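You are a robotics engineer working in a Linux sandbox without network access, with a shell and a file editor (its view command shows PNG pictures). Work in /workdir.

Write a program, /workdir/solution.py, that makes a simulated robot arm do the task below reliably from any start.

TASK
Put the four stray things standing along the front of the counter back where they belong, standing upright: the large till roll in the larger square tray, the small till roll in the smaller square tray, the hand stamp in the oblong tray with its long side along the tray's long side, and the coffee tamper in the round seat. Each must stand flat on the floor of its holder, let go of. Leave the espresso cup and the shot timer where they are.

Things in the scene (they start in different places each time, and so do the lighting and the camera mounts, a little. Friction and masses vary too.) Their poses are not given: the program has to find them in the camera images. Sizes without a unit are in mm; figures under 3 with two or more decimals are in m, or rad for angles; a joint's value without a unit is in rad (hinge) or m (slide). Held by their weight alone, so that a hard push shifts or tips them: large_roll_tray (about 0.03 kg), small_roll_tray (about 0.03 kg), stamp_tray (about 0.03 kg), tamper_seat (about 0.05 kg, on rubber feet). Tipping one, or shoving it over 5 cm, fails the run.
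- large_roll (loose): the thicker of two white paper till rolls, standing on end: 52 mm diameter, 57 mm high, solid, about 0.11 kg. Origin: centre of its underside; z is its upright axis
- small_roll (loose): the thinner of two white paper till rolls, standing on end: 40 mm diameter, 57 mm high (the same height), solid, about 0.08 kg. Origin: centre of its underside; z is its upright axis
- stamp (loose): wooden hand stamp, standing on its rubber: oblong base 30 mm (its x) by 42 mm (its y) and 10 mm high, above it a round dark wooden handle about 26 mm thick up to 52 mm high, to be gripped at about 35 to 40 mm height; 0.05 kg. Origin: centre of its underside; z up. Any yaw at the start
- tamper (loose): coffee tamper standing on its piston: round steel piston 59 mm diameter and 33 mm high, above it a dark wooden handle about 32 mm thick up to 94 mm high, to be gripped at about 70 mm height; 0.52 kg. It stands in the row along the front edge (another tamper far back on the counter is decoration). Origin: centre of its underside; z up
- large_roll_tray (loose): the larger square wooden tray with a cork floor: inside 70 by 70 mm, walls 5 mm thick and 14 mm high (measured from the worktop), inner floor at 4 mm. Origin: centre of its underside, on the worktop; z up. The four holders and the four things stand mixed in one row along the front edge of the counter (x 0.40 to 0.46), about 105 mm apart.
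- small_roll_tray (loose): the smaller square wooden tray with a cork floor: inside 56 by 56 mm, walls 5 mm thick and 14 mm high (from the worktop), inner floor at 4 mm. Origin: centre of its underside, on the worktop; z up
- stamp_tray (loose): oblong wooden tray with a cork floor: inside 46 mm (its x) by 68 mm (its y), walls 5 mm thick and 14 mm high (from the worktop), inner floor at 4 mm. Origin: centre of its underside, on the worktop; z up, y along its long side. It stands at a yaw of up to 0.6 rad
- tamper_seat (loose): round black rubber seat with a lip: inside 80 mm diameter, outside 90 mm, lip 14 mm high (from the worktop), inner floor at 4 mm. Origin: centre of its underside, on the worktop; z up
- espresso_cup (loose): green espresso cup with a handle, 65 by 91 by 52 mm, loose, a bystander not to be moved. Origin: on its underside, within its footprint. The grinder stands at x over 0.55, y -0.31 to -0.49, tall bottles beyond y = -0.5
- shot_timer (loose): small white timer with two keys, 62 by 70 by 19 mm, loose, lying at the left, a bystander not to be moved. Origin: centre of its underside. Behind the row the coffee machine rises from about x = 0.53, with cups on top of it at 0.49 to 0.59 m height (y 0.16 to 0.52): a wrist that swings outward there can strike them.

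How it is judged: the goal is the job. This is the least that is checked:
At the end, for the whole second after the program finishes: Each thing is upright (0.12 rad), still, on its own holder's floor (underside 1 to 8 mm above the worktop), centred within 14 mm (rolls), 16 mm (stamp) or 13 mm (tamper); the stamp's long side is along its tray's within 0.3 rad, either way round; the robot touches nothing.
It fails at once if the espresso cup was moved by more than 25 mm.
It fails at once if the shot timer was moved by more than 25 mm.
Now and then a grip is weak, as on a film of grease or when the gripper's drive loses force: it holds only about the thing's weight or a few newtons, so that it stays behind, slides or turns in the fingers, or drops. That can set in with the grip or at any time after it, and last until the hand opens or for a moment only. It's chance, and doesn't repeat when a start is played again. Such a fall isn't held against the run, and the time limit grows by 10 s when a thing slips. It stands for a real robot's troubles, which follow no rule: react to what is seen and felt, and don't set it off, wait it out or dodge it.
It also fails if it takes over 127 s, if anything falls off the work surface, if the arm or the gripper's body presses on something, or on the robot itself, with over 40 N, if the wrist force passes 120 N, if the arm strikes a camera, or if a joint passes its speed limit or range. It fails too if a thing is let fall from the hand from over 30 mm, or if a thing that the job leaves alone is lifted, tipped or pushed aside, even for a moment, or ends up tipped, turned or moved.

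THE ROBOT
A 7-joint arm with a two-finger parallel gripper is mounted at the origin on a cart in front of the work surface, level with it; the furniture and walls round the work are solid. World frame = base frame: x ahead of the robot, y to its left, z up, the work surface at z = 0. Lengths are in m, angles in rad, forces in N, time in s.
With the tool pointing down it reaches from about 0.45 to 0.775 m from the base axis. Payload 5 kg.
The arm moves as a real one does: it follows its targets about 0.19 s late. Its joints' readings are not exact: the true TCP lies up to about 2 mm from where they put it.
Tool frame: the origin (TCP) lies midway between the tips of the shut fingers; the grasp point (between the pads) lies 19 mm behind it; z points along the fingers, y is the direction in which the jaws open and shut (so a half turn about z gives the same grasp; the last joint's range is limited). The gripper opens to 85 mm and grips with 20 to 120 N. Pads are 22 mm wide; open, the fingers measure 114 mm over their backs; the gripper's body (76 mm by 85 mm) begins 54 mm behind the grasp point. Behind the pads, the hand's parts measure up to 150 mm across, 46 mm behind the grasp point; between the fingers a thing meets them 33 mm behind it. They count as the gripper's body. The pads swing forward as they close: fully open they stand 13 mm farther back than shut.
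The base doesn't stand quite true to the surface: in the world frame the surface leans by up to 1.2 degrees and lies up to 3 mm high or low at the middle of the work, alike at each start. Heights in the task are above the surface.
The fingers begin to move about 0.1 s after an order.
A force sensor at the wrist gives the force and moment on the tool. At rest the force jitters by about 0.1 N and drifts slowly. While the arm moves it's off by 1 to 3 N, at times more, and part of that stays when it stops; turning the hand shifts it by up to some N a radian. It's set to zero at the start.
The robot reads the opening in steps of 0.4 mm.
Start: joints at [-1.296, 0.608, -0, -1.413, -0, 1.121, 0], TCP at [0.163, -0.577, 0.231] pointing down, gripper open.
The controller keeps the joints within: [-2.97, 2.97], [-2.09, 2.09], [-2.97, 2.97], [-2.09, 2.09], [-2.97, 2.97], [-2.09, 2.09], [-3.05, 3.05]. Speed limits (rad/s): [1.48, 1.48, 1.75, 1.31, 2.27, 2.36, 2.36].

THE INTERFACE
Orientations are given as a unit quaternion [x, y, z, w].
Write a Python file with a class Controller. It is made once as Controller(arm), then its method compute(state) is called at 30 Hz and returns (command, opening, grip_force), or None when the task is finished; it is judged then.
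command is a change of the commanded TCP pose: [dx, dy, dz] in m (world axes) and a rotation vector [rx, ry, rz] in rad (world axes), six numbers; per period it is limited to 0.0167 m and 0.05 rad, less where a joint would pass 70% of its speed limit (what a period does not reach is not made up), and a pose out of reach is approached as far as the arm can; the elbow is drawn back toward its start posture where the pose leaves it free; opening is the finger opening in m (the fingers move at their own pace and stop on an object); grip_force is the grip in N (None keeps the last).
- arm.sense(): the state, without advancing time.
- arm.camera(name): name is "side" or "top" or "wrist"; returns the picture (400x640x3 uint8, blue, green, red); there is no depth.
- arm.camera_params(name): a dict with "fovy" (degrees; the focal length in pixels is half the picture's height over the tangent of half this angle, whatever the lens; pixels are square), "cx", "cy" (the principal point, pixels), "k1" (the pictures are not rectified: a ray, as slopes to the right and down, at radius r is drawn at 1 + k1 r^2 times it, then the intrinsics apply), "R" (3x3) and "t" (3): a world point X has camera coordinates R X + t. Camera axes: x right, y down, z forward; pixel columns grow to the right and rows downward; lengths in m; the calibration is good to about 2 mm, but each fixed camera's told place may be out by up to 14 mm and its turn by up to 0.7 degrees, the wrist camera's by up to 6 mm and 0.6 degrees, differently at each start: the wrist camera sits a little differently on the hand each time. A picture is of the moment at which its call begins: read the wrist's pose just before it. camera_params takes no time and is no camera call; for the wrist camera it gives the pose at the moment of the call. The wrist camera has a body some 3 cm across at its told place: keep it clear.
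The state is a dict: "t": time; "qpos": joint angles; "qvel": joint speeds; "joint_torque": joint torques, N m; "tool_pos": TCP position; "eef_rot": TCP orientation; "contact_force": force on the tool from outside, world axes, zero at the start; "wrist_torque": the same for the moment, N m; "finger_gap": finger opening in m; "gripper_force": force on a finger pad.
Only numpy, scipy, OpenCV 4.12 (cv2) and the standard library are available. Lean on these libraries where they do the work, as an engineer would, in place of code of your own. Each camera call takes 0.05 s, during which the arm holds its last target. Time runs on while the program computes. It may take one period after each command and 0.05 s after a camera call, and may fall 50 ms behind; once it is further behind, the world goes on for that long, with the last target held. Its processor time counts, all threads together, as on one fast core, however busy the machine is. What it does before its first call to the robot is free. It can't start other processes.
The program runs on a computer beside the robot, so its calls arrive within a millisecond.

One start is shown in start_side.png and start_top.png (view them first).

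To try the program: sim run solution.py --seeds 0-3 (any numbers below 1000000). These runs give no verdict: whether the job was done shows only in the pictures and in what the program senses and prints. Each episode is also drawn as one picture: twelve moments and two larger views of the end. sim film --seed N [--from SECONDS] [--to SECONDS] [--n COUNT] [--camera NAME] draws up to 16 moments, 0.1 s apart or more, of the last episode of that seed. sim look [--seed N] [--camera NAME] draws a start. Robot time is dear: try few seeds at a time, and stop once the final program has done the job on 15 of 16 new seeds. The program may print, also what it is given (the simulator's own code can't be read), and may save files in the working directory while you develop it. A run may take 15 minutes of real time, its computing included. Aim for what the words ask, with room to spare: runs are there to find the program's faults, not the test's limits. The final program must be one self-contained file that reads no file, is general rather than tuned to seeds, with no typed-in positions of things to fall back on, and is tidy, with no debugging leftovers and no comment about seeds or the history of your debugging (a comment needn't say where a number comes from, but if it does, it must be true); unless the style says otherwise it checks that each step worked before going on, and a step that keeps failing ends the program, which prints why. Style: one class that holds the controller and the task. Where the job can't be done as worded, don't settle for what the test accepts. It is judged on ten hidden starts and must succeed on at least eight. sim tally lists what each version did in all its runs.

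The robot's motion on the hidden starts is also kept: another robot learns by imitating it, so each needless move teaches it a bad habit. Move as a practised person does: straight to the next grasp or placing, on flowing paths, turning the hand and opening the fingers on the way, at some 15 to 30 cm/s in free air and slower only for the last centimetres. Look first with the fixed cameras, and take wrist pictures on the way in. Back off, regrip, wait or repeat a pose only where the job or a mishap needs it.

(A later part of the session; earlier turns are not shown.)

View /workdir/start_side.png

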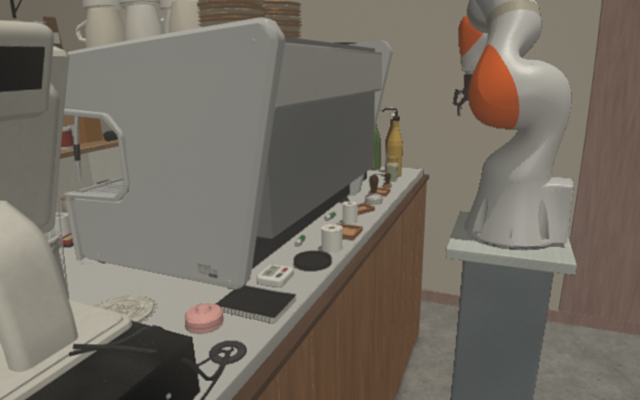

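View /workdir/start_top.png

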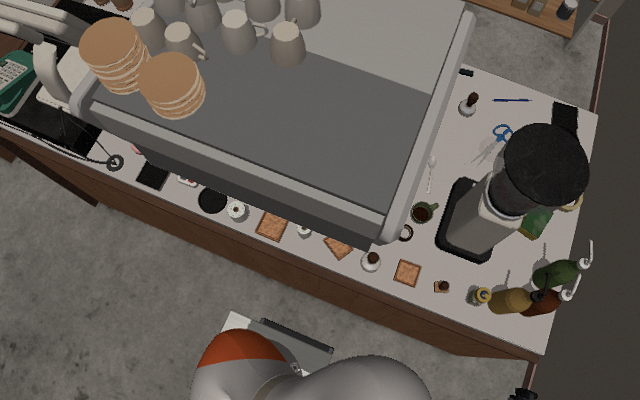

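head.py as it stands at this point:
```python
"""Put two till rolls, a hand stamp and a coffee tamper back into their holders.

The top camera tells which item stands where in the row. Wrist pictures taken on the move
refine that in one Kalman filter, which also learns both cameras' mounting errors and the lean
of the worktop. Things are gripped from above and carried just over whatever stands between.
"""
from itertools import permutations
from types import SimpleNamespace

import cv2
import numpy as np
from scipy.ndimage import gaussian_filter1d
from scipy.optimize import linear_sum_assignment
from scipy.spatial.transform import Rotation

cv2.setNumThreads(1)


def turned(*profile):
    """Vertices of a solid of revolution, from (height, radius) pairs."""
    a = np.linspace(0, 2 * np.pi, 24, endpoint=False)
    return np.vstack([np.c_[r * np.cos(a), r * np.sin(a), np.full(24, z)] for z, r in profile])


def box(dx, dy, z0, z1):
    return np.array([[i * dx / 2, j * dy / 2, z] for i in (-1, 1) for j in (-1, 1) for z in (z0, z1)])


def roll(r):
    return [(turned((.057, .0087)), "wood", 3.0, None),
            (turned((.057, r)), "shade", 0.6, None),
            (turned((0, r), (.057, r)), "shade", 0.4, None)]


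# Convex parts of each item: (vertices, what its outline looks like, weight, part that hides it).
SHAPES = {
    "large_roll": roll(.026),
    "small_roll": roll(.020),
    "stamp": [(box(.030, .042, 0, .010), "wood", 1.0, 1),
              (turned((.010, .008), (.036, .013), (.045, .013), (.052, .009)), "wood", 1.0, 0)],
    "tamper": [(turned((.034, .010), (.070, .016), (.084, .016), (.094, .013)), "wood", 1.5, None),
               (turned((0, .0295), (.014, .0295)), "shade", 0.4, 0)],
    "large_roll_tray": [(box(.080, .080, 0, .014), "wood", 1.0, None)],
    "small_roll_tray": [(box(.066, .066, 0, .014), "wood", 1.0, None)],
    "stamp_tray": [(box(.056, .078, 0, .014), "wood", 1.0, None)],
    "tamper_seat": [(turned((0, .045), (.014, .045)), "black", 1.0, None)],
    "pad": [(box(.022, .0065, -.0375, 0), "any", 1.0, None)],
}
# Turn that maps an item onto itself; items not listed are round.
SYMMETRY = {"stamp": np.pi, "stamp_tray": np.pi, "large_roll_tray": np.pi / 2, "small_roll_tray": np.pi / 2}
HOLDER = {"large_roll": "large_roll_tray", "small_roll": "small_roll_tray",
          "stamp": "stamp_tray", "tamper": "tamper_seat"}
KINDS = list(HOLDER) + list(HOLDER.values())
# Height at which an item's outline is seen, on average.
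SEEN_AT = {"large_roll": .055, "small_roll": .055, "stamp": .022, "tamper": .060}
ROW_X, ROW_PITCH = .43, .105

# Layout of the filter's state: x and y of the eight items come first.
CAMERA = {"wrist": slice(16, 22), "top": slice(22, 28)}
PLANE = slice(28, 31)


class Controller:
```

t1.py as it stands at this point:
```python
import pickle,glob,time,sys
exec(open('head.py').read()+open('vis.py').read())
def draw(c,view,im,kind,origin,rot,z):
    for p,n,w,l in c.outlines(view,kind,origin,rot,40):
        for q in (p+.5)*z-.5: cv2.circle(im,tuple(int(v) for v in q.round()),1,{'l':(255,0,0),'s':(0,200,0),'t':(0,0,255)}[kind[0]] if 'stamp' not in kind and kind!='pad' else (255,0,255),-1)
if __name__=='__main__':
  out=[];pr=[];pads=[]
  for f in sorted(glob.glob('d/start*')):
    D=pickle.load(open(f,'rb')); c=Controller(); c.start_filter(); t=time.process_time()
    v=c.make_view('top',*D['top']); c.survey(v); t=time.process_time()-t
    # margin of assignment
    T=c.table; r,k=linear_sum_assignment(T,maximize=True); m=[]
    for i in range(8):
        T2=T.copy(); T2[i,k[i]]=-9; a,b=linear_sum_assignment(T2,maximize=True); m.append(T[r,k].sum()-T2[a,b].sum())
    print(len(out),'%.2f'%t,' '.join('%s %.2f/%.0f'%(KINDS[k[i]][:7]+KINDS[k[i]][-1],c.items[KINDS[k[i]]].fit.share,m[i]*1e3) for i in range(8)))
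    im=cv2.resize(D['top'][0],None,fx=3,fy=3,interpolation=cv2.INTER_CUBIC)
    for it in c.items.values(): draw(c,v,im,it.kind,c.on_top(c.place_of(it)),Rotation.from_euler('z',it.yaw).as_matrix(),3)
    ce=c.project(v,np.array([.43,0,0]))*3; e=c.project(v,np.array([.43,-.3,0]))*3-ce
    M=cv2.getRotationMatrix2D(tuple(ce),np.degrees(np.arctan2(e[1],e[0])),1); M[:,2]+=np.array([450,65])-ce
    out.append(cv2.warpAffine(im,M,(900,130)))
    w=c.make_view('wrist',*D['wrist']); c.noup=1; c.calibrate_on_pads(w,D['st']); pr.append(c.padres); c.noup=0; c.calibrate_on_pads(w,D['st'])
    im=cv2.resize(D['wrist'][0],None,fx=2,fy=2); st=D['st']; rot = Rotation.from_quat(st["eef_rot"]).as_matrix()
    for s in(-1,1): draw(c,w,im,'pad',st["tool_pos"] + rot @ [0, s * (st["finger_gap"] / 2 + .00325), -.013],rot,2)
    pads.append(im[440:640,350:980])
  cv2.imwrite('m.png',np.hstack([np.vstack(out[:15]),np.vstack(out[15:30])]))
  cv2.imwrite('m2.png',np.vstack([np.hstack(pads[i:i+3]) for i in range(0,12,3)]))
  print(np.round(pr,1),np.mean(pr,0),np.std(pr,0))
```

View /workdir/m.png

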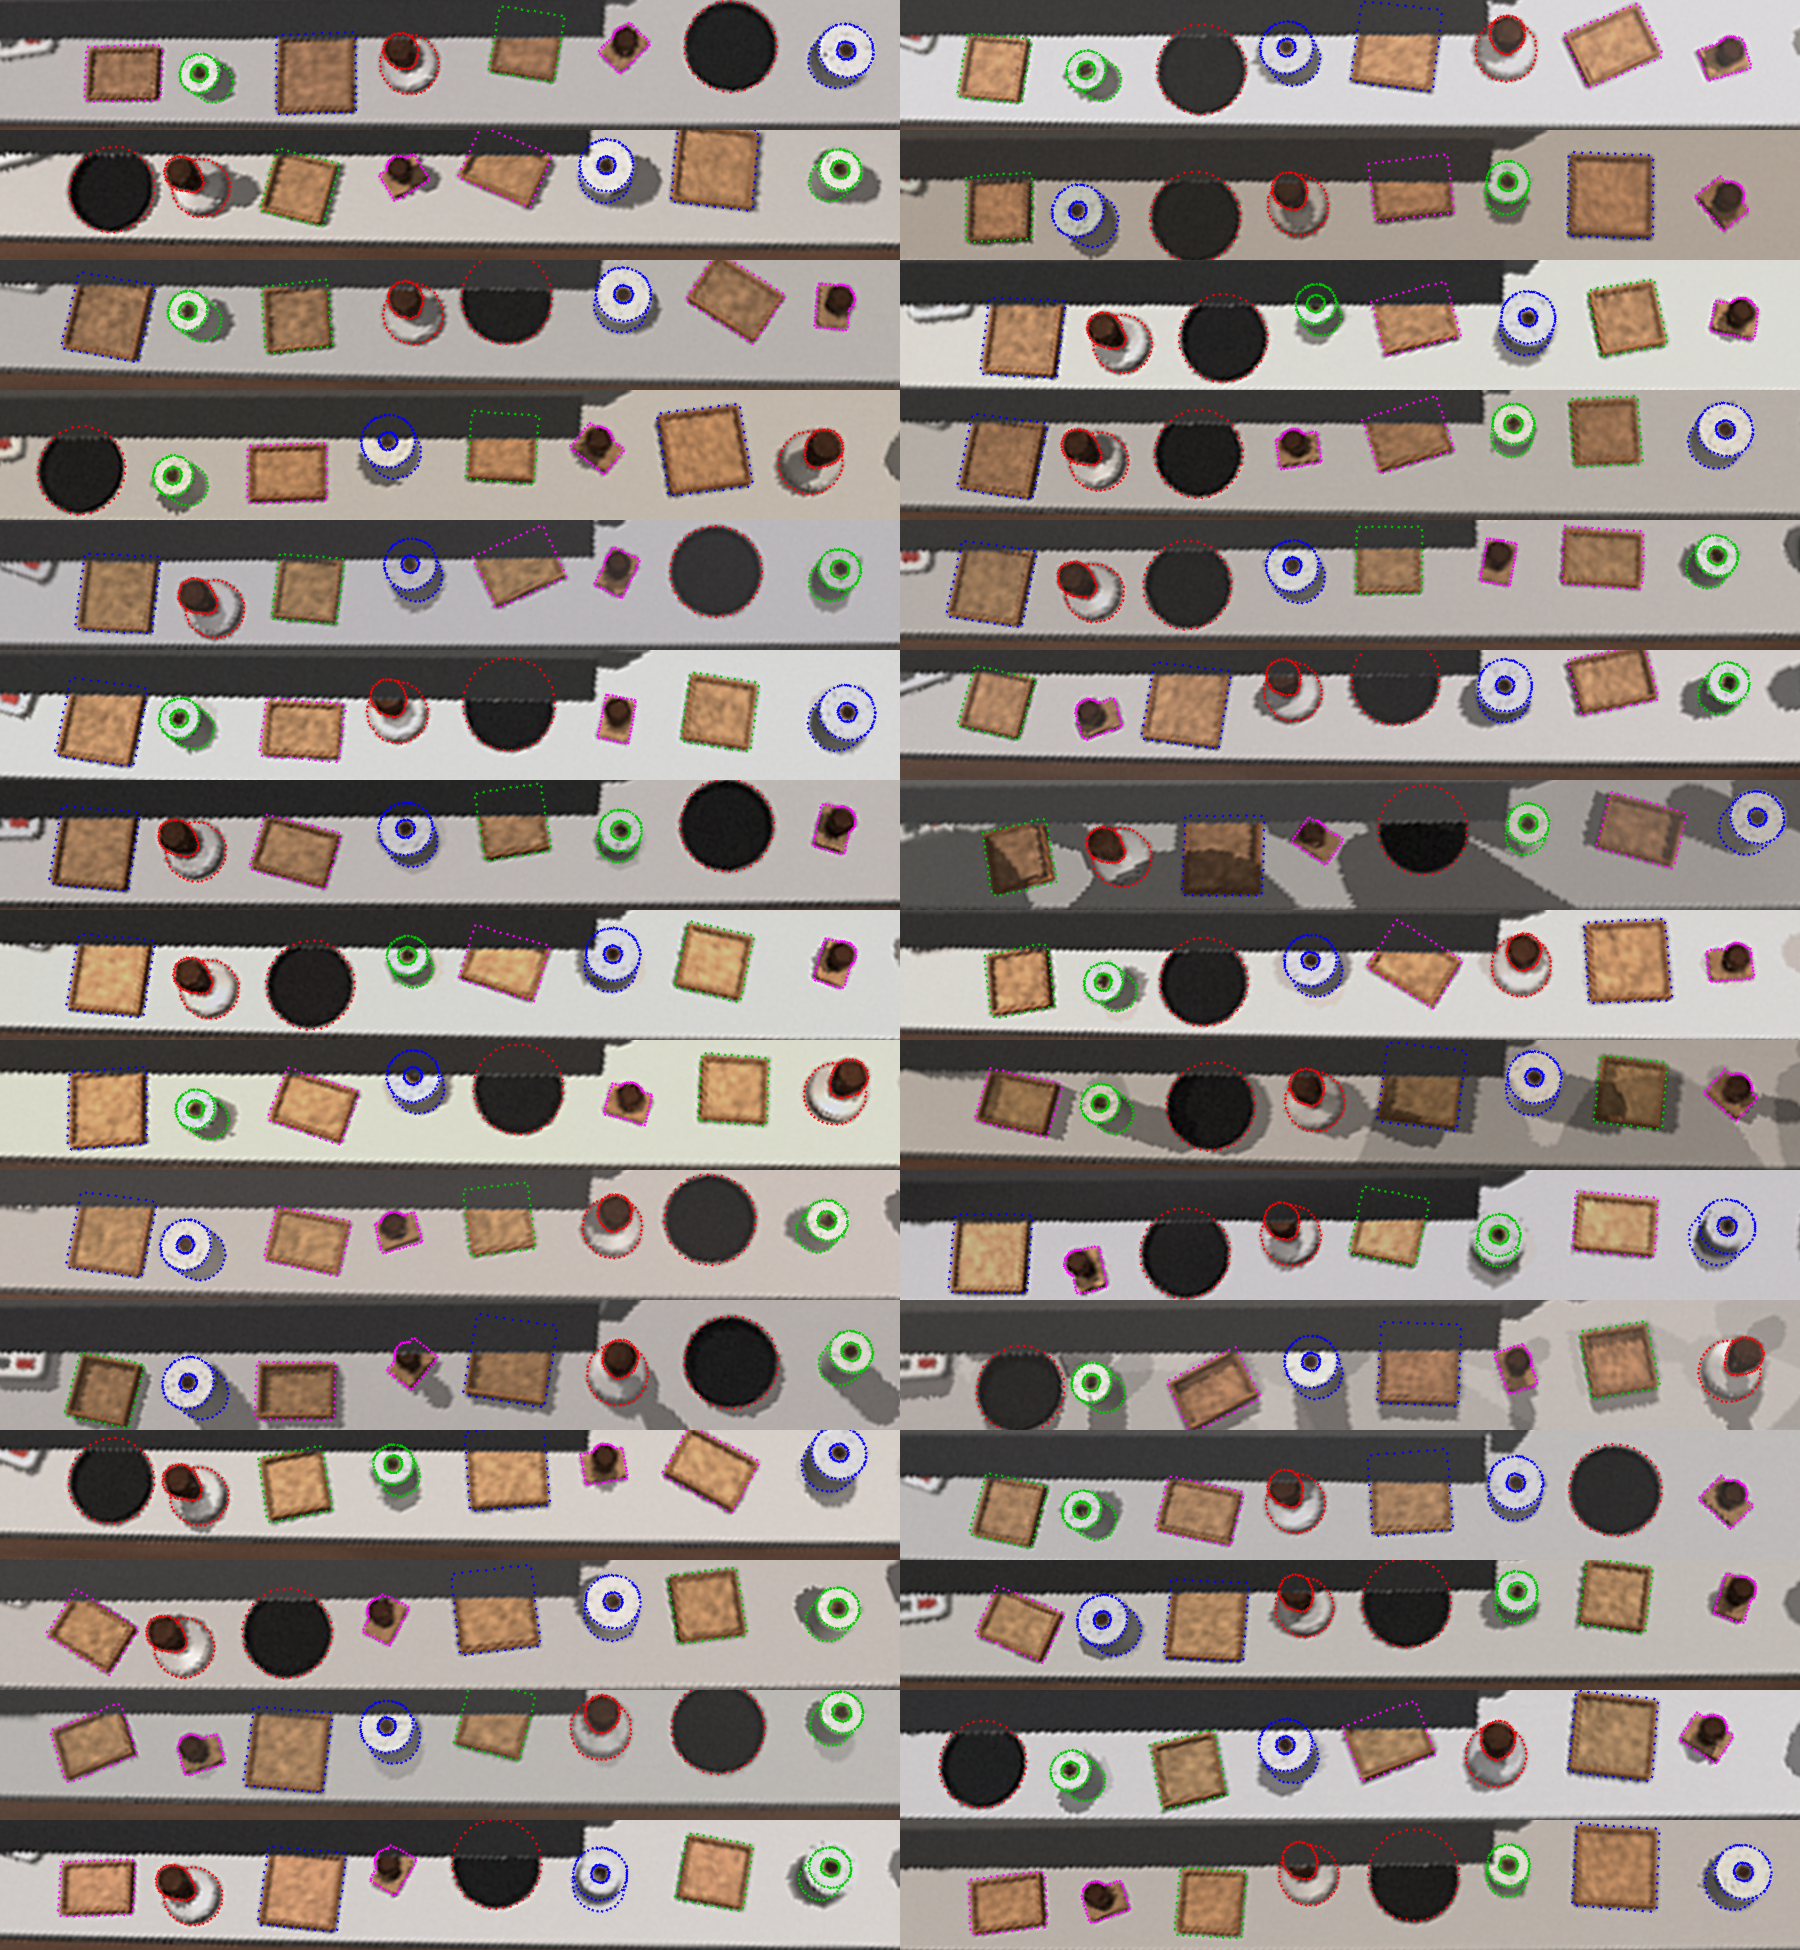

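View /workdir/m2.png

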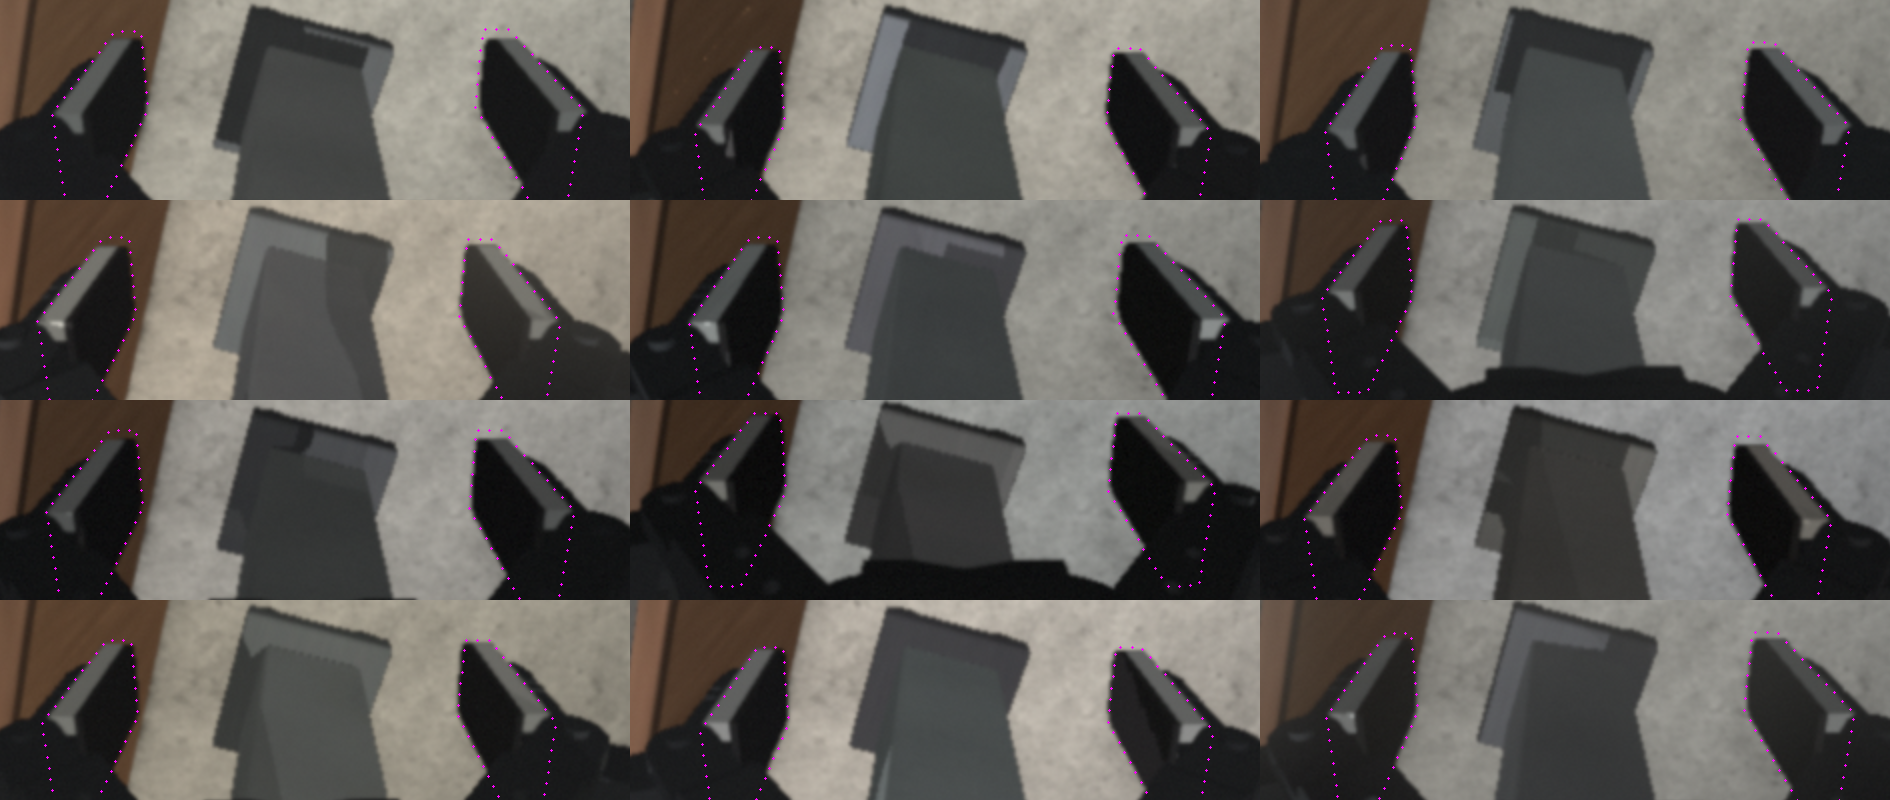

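```bash
cd /workdir; sed -i 's/box(.022, .0065, -.0375, 0)/box(.021, .0065, -.0375, 0)/' head.py; sed -i 's|/ 2 + .00325), -.013\]|/ 2 + .004), -.014]|' vis.py t1.py
cat >> vis.py <<'E'

    def spread(self, view, item):
        """How far (m) from its expected place an item may appear in this view."""
        H, to_pixels = self.sight_model(view, item)
        H = np.linalg.solve(to_pixels, H)
        return np.sqrt(np.diag(H @ self.P @ H.T))

    def in_sight(self, view, item):
        point = self.on_top(self.place_of(item), SEEN_AT.get(item.kind, .01))
        u, v = self.project(view, point)
        c = self.in_camera(view, point)
        return c[2] > .05 and np.linalg.norm(c) < .38 and 40 < u < 600 and 15 < v < 310

    def refine(self, view, item):
        """Measure one item in a wrist picture; returns the fit, or None if it is not seen there."""
        span = np.minimum(3 * self.spread(view, item) + .003, .03)
        yaw_span = np.pi if item.kind == "stamp" and item.yaw_weight < .5 else .2
        fit = self.match(view, item.kind, self.place_of(item), item.yaw, span, yaw_span, item.base)
        if fit.share < .3:
            return None
        self.absorb(view, item, fit)
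        item.sightings += 1
        return fit
E
cat > t2.py <<'E'
from t1 import *
X=[]
for f in sorted(glob.glob('d/start*')):
    D=pickle.load(open(f,'rb')); c=Controller(); c.start_filter(); c.survey(c.make_view('top',*D['top'])); X.append(c.x[:16].reshape(8,2))
X=np.array(X); print(X.mean(0).round(3).T,X.std(0).round(3).T,np.diff(X[...,1]).min(0),np.diff(X[...,1]).max(0))
for k,f in enumerate(sorted(glob.glob('d/p2*'))):
    P,L=pickle.load(open(f,'rb')); c=Controller(); c.start_filter(); c.survey(c.make_view('top',*P[0][:2])); ims=[]
    c.calibrate_on_pads(c.make_view('wrist',*P[2][:2]),P[2][2])
    for im,p,st,_ in P[2:]:
        t=time.process_time(); v=c.make_view('wrist',im,p); s='%.0fms '%((time.process_time()-t)*1e3); im=im.copy()
        for it in c.items.values():
            if c.in_sight(v,it):
                x0=c.place_of(it); fit=c.refine(v,it)
                s+=it.kind[:7]+it.kind[-1]+(' %.2f (%.1f %.1f) y%.2f | '%(fit.share,*(fit.xy-x0)*1e3,fit.yaw) if fit else ' -- | ')
                if fit: draw(c,v,im,it.kind,c.on_top(c.place_of(it)),Rotation.from_euler('z',it.yaw).as_matrix(),1)
        print('%.0fms'%((time.process_time()-t)*1e3),s); ims.append(im)
    print(c.x.round(4),np.sqrt(np.diag(c.P)).round(4))
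    cv2.imwrite('m%d.png'%k,np.vstack([np.hstack(ims[i:i+3]) for i in range(6,15,3)]))
E
python3 t2.py
```

View /workdir/m1.png

```text
[[ 0.439  0.446  0.439  0.447  0.437  0.422  0.413  0.423]
 [-0.372 -0.266 -0.161 -0.056  0.048  0.153  0.257  0.362]] [[0.011 0.009 0.011 0.009 0.009 0.011 0.011 0.011]
 [0.011 0.011 0.011 0.011 0.01  0.011 0.01  0.012]] [0.09087124 0.09224375 0.09193928 0.09182735 0.09349436 0.09158518
 0.08925578] [0.11972922 0.11558782 0.11410027 0.1190446  0.11821172 0.11529166
 0.1175573 ]
6ms 6ms 
4ms 3ms 
4ms 3ms 
3ms 2ms 
4ms 3ms 
15ms 4ms tamperr -- | large_ry 0.50 (10.0 -16.5) y0.12 | 
22ms 4ms tamperr -- | large_ry 0.62 (0.0 -2.5) y0.16 | stampp -- | 
23ms 3ms tamperr -- | large_ry 0.73 (0.0 -1.8) y0.14 | stampp -- | 
25ms 3ms tamperr -- | large_ry 0.75 (0.7 -0.7) y0.14 | stampp -- | small_ry -- | 
25ms 2ms large_ry 0.79 (1.7 -0.7) y0.14 | stampp 0.39 (1.4 -2.4) y-0.68 | small_ry 0.42 (0.7 0.0) y-0.04 | large_rl 0.56 (-0.6 0.0) y0.00 | 
23ms 2ms large_ry 0.63 (1.6 0.0) y0.14 | stampp 0.36 (0.7 0.0) y-0.64 | small_ry 0.59 (0.7 0.0) y-0.05 | large_rl 0.45 (0.6 0.6) y0.00 | stamp_ty 0.62 (0.0 -1.5) y0.04 | 
22ms 2ms stampp -- | small_ry 0.45 (0.7 0.0) y-0.05 | large_rl 0.43 (1.2 0.6) y0.00 | stamp_ty 0.68 (0.0 0.8) y0.04 | small_rl 0.58 (0.0 0.7) y0.00 | 
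16ms 2ms small_ry -- | large_rl 0.47 (1.1 0.0) y0.00 | stamp_ty 0.86 (0.7 0.0) y0.04 | small_rl 0.39 (0.0 0.0) y0.00 | tamper_t -- | 
10ms 2ms stamp_ty 0.72 (0.0 0.6) y0.04 | small_rl 0.50 (0.6 0.0) y0.00 | tamper_t 0.33 (0.7 2.2) y0.00 | 
7ms 2ms small_rl 0.49 (0.5 0.0) y0.00 | tamper_t 0.39 (0.7 0.0) y0.00 | 
[ 4.310e-01 -3.668e-01  4.446e-01 -2.658e-01  4.468e-01 -1.623e-01
  4.479e-01 -6.830e-02  4.435e-01  4.100e-02  4.212e-01  1.478e-01
  4.087e-01  2.526e-01  4.242e-01  3.674e-01 -4.100e-03  1.800e-03
  5.000e-04 -2.900e-03 -3.200e-03 -7.800e-03 -8.900e-03  1.200e-03
  4.700e-03 -1.300e-03 -8.200e-03 -0.000e+00 -1.000e-04  2.000e-04
 -7.700e-03] [0.0034 0.0033 0.0011 0.001  0.0013 0.0011 0.0012 0.001  0.001  0.0009
 0.0011 0.001  0.001  0.001  0.0014 0.0014 0.0008 0.0009 0.0012 0.005
 0.0043 0.002  0.006  0.006  0.005  0.0046 0.0045 0.0042 0.0013 0.0118
 0.0034]
3ms 2ms 
2ms 2ms 
3ms 2ms 
3ms 3ms 
3ms 2ms 
12ms 2ms small_rl 0.60 (-13.2 -1.8) y0.00 | large_ry 0.52 (-1.8 0.7) y-0.12 | 
12ms 2ms small_rl 0.63 (-0.7 0.0) y0.00 | large_ry 0.60 (-0.7 -0.7) y-0.12 | large_rl 0.56 (-1.6 -1.6) y0.00 | 
12ms 2ms small_rl 0.46 (0.0 0.6) y0.00 | large_ry 0.71 (-0.7 0.0) y-0.12 | large_rl 0.57 (-1.3 0.0) y0.00 | 
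18ms 3ms small_rl 0.39 (0.0 -0.6) y0.00 | large_ry 0.69 (-0.7 0.0) y-0.12 | large_rl 0.58 (0.0 0.0) y0.00 | stamp_ty 0.47 (-2.5 -1.5) y-0.44 | 
27ms 3ms large_ry 0.58 (0.0 0.0) y-0.12 | large_rl 0.64 (0.0 0.6) y0.00 | stamp_ty 0.56 (0.0 0.0) y-0.43 | stampp -- | 
28ms 2ms large_ry 0.50 (0.7 0.0) y-0.12 | large_rl 0.52 (0.6 0.0) y0.00 | stamp_ty 0.52 (0.0 0.0) y-0.43 | stampp 0.34 (-1.5 -3.2) y0.64 | small_ry 0.57 (-0.7 -1.5) y-0.24 | 
24ms 2ms large_rl 0.43 (0.5 0.5) y0.00 | stamp_ty 0.41 (0.7 0.0) y-0.43 | stampp 0.67 (0.7 0.7) y0.57 | small_ry 0.64 (0.0 0.0) y-0.24 | tamperr -- | 
19ms 2ms stamp_ty -- | stampp 0.43 (1.3 0.0) y0.58 | small_ry 0.71 (0.7 0.0) y-0.24 | tamperr -- | tamper_t -- | 
10ms 2ms small_ry 0.57 (0.6 0.0) y-0.24 | tamperr -- | tamper_t -- | 
8ms 2ms tamperr -- | tamper_t 0.31 (0.7 -1.8) y0.00 | 
[ 4.310e-01 -3.810e-01  4.460e-01 -2.669e-01  4.355e-01 -1.576e-01
  4.447e-01 -5.710e-02  4.349e-01  4.500e-02  4.235e-01  1.534e-01
  4.232e-01  2.589e-01  4.214e-01  3.552e-01  6.000e-04  4.000e-03
  1.400e-03 -1.700e-03 -3.000e-04 -1.100e-03  1.400e-03 -5.900e-03
 -4.300e-03  5.900e-03  8.000e-04 -5.000e-04 -1.200e-03  7.000e-04
 -2.400e-03] [0.001  0.0008 0.0011 0.0009 0.0009 0.0009 0.0011 0.001  0.0011 0.0009
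 0.0011 0.001  0.0039 0.0041 0.0016 0.0016 0.0008 0.0009 0.0011 0.0049
 0.0037 0.0018 0.0061 0.0061 0.0048 0.0046 0.0045 0.004  0.0013 0.0119
 0.004 ]
```

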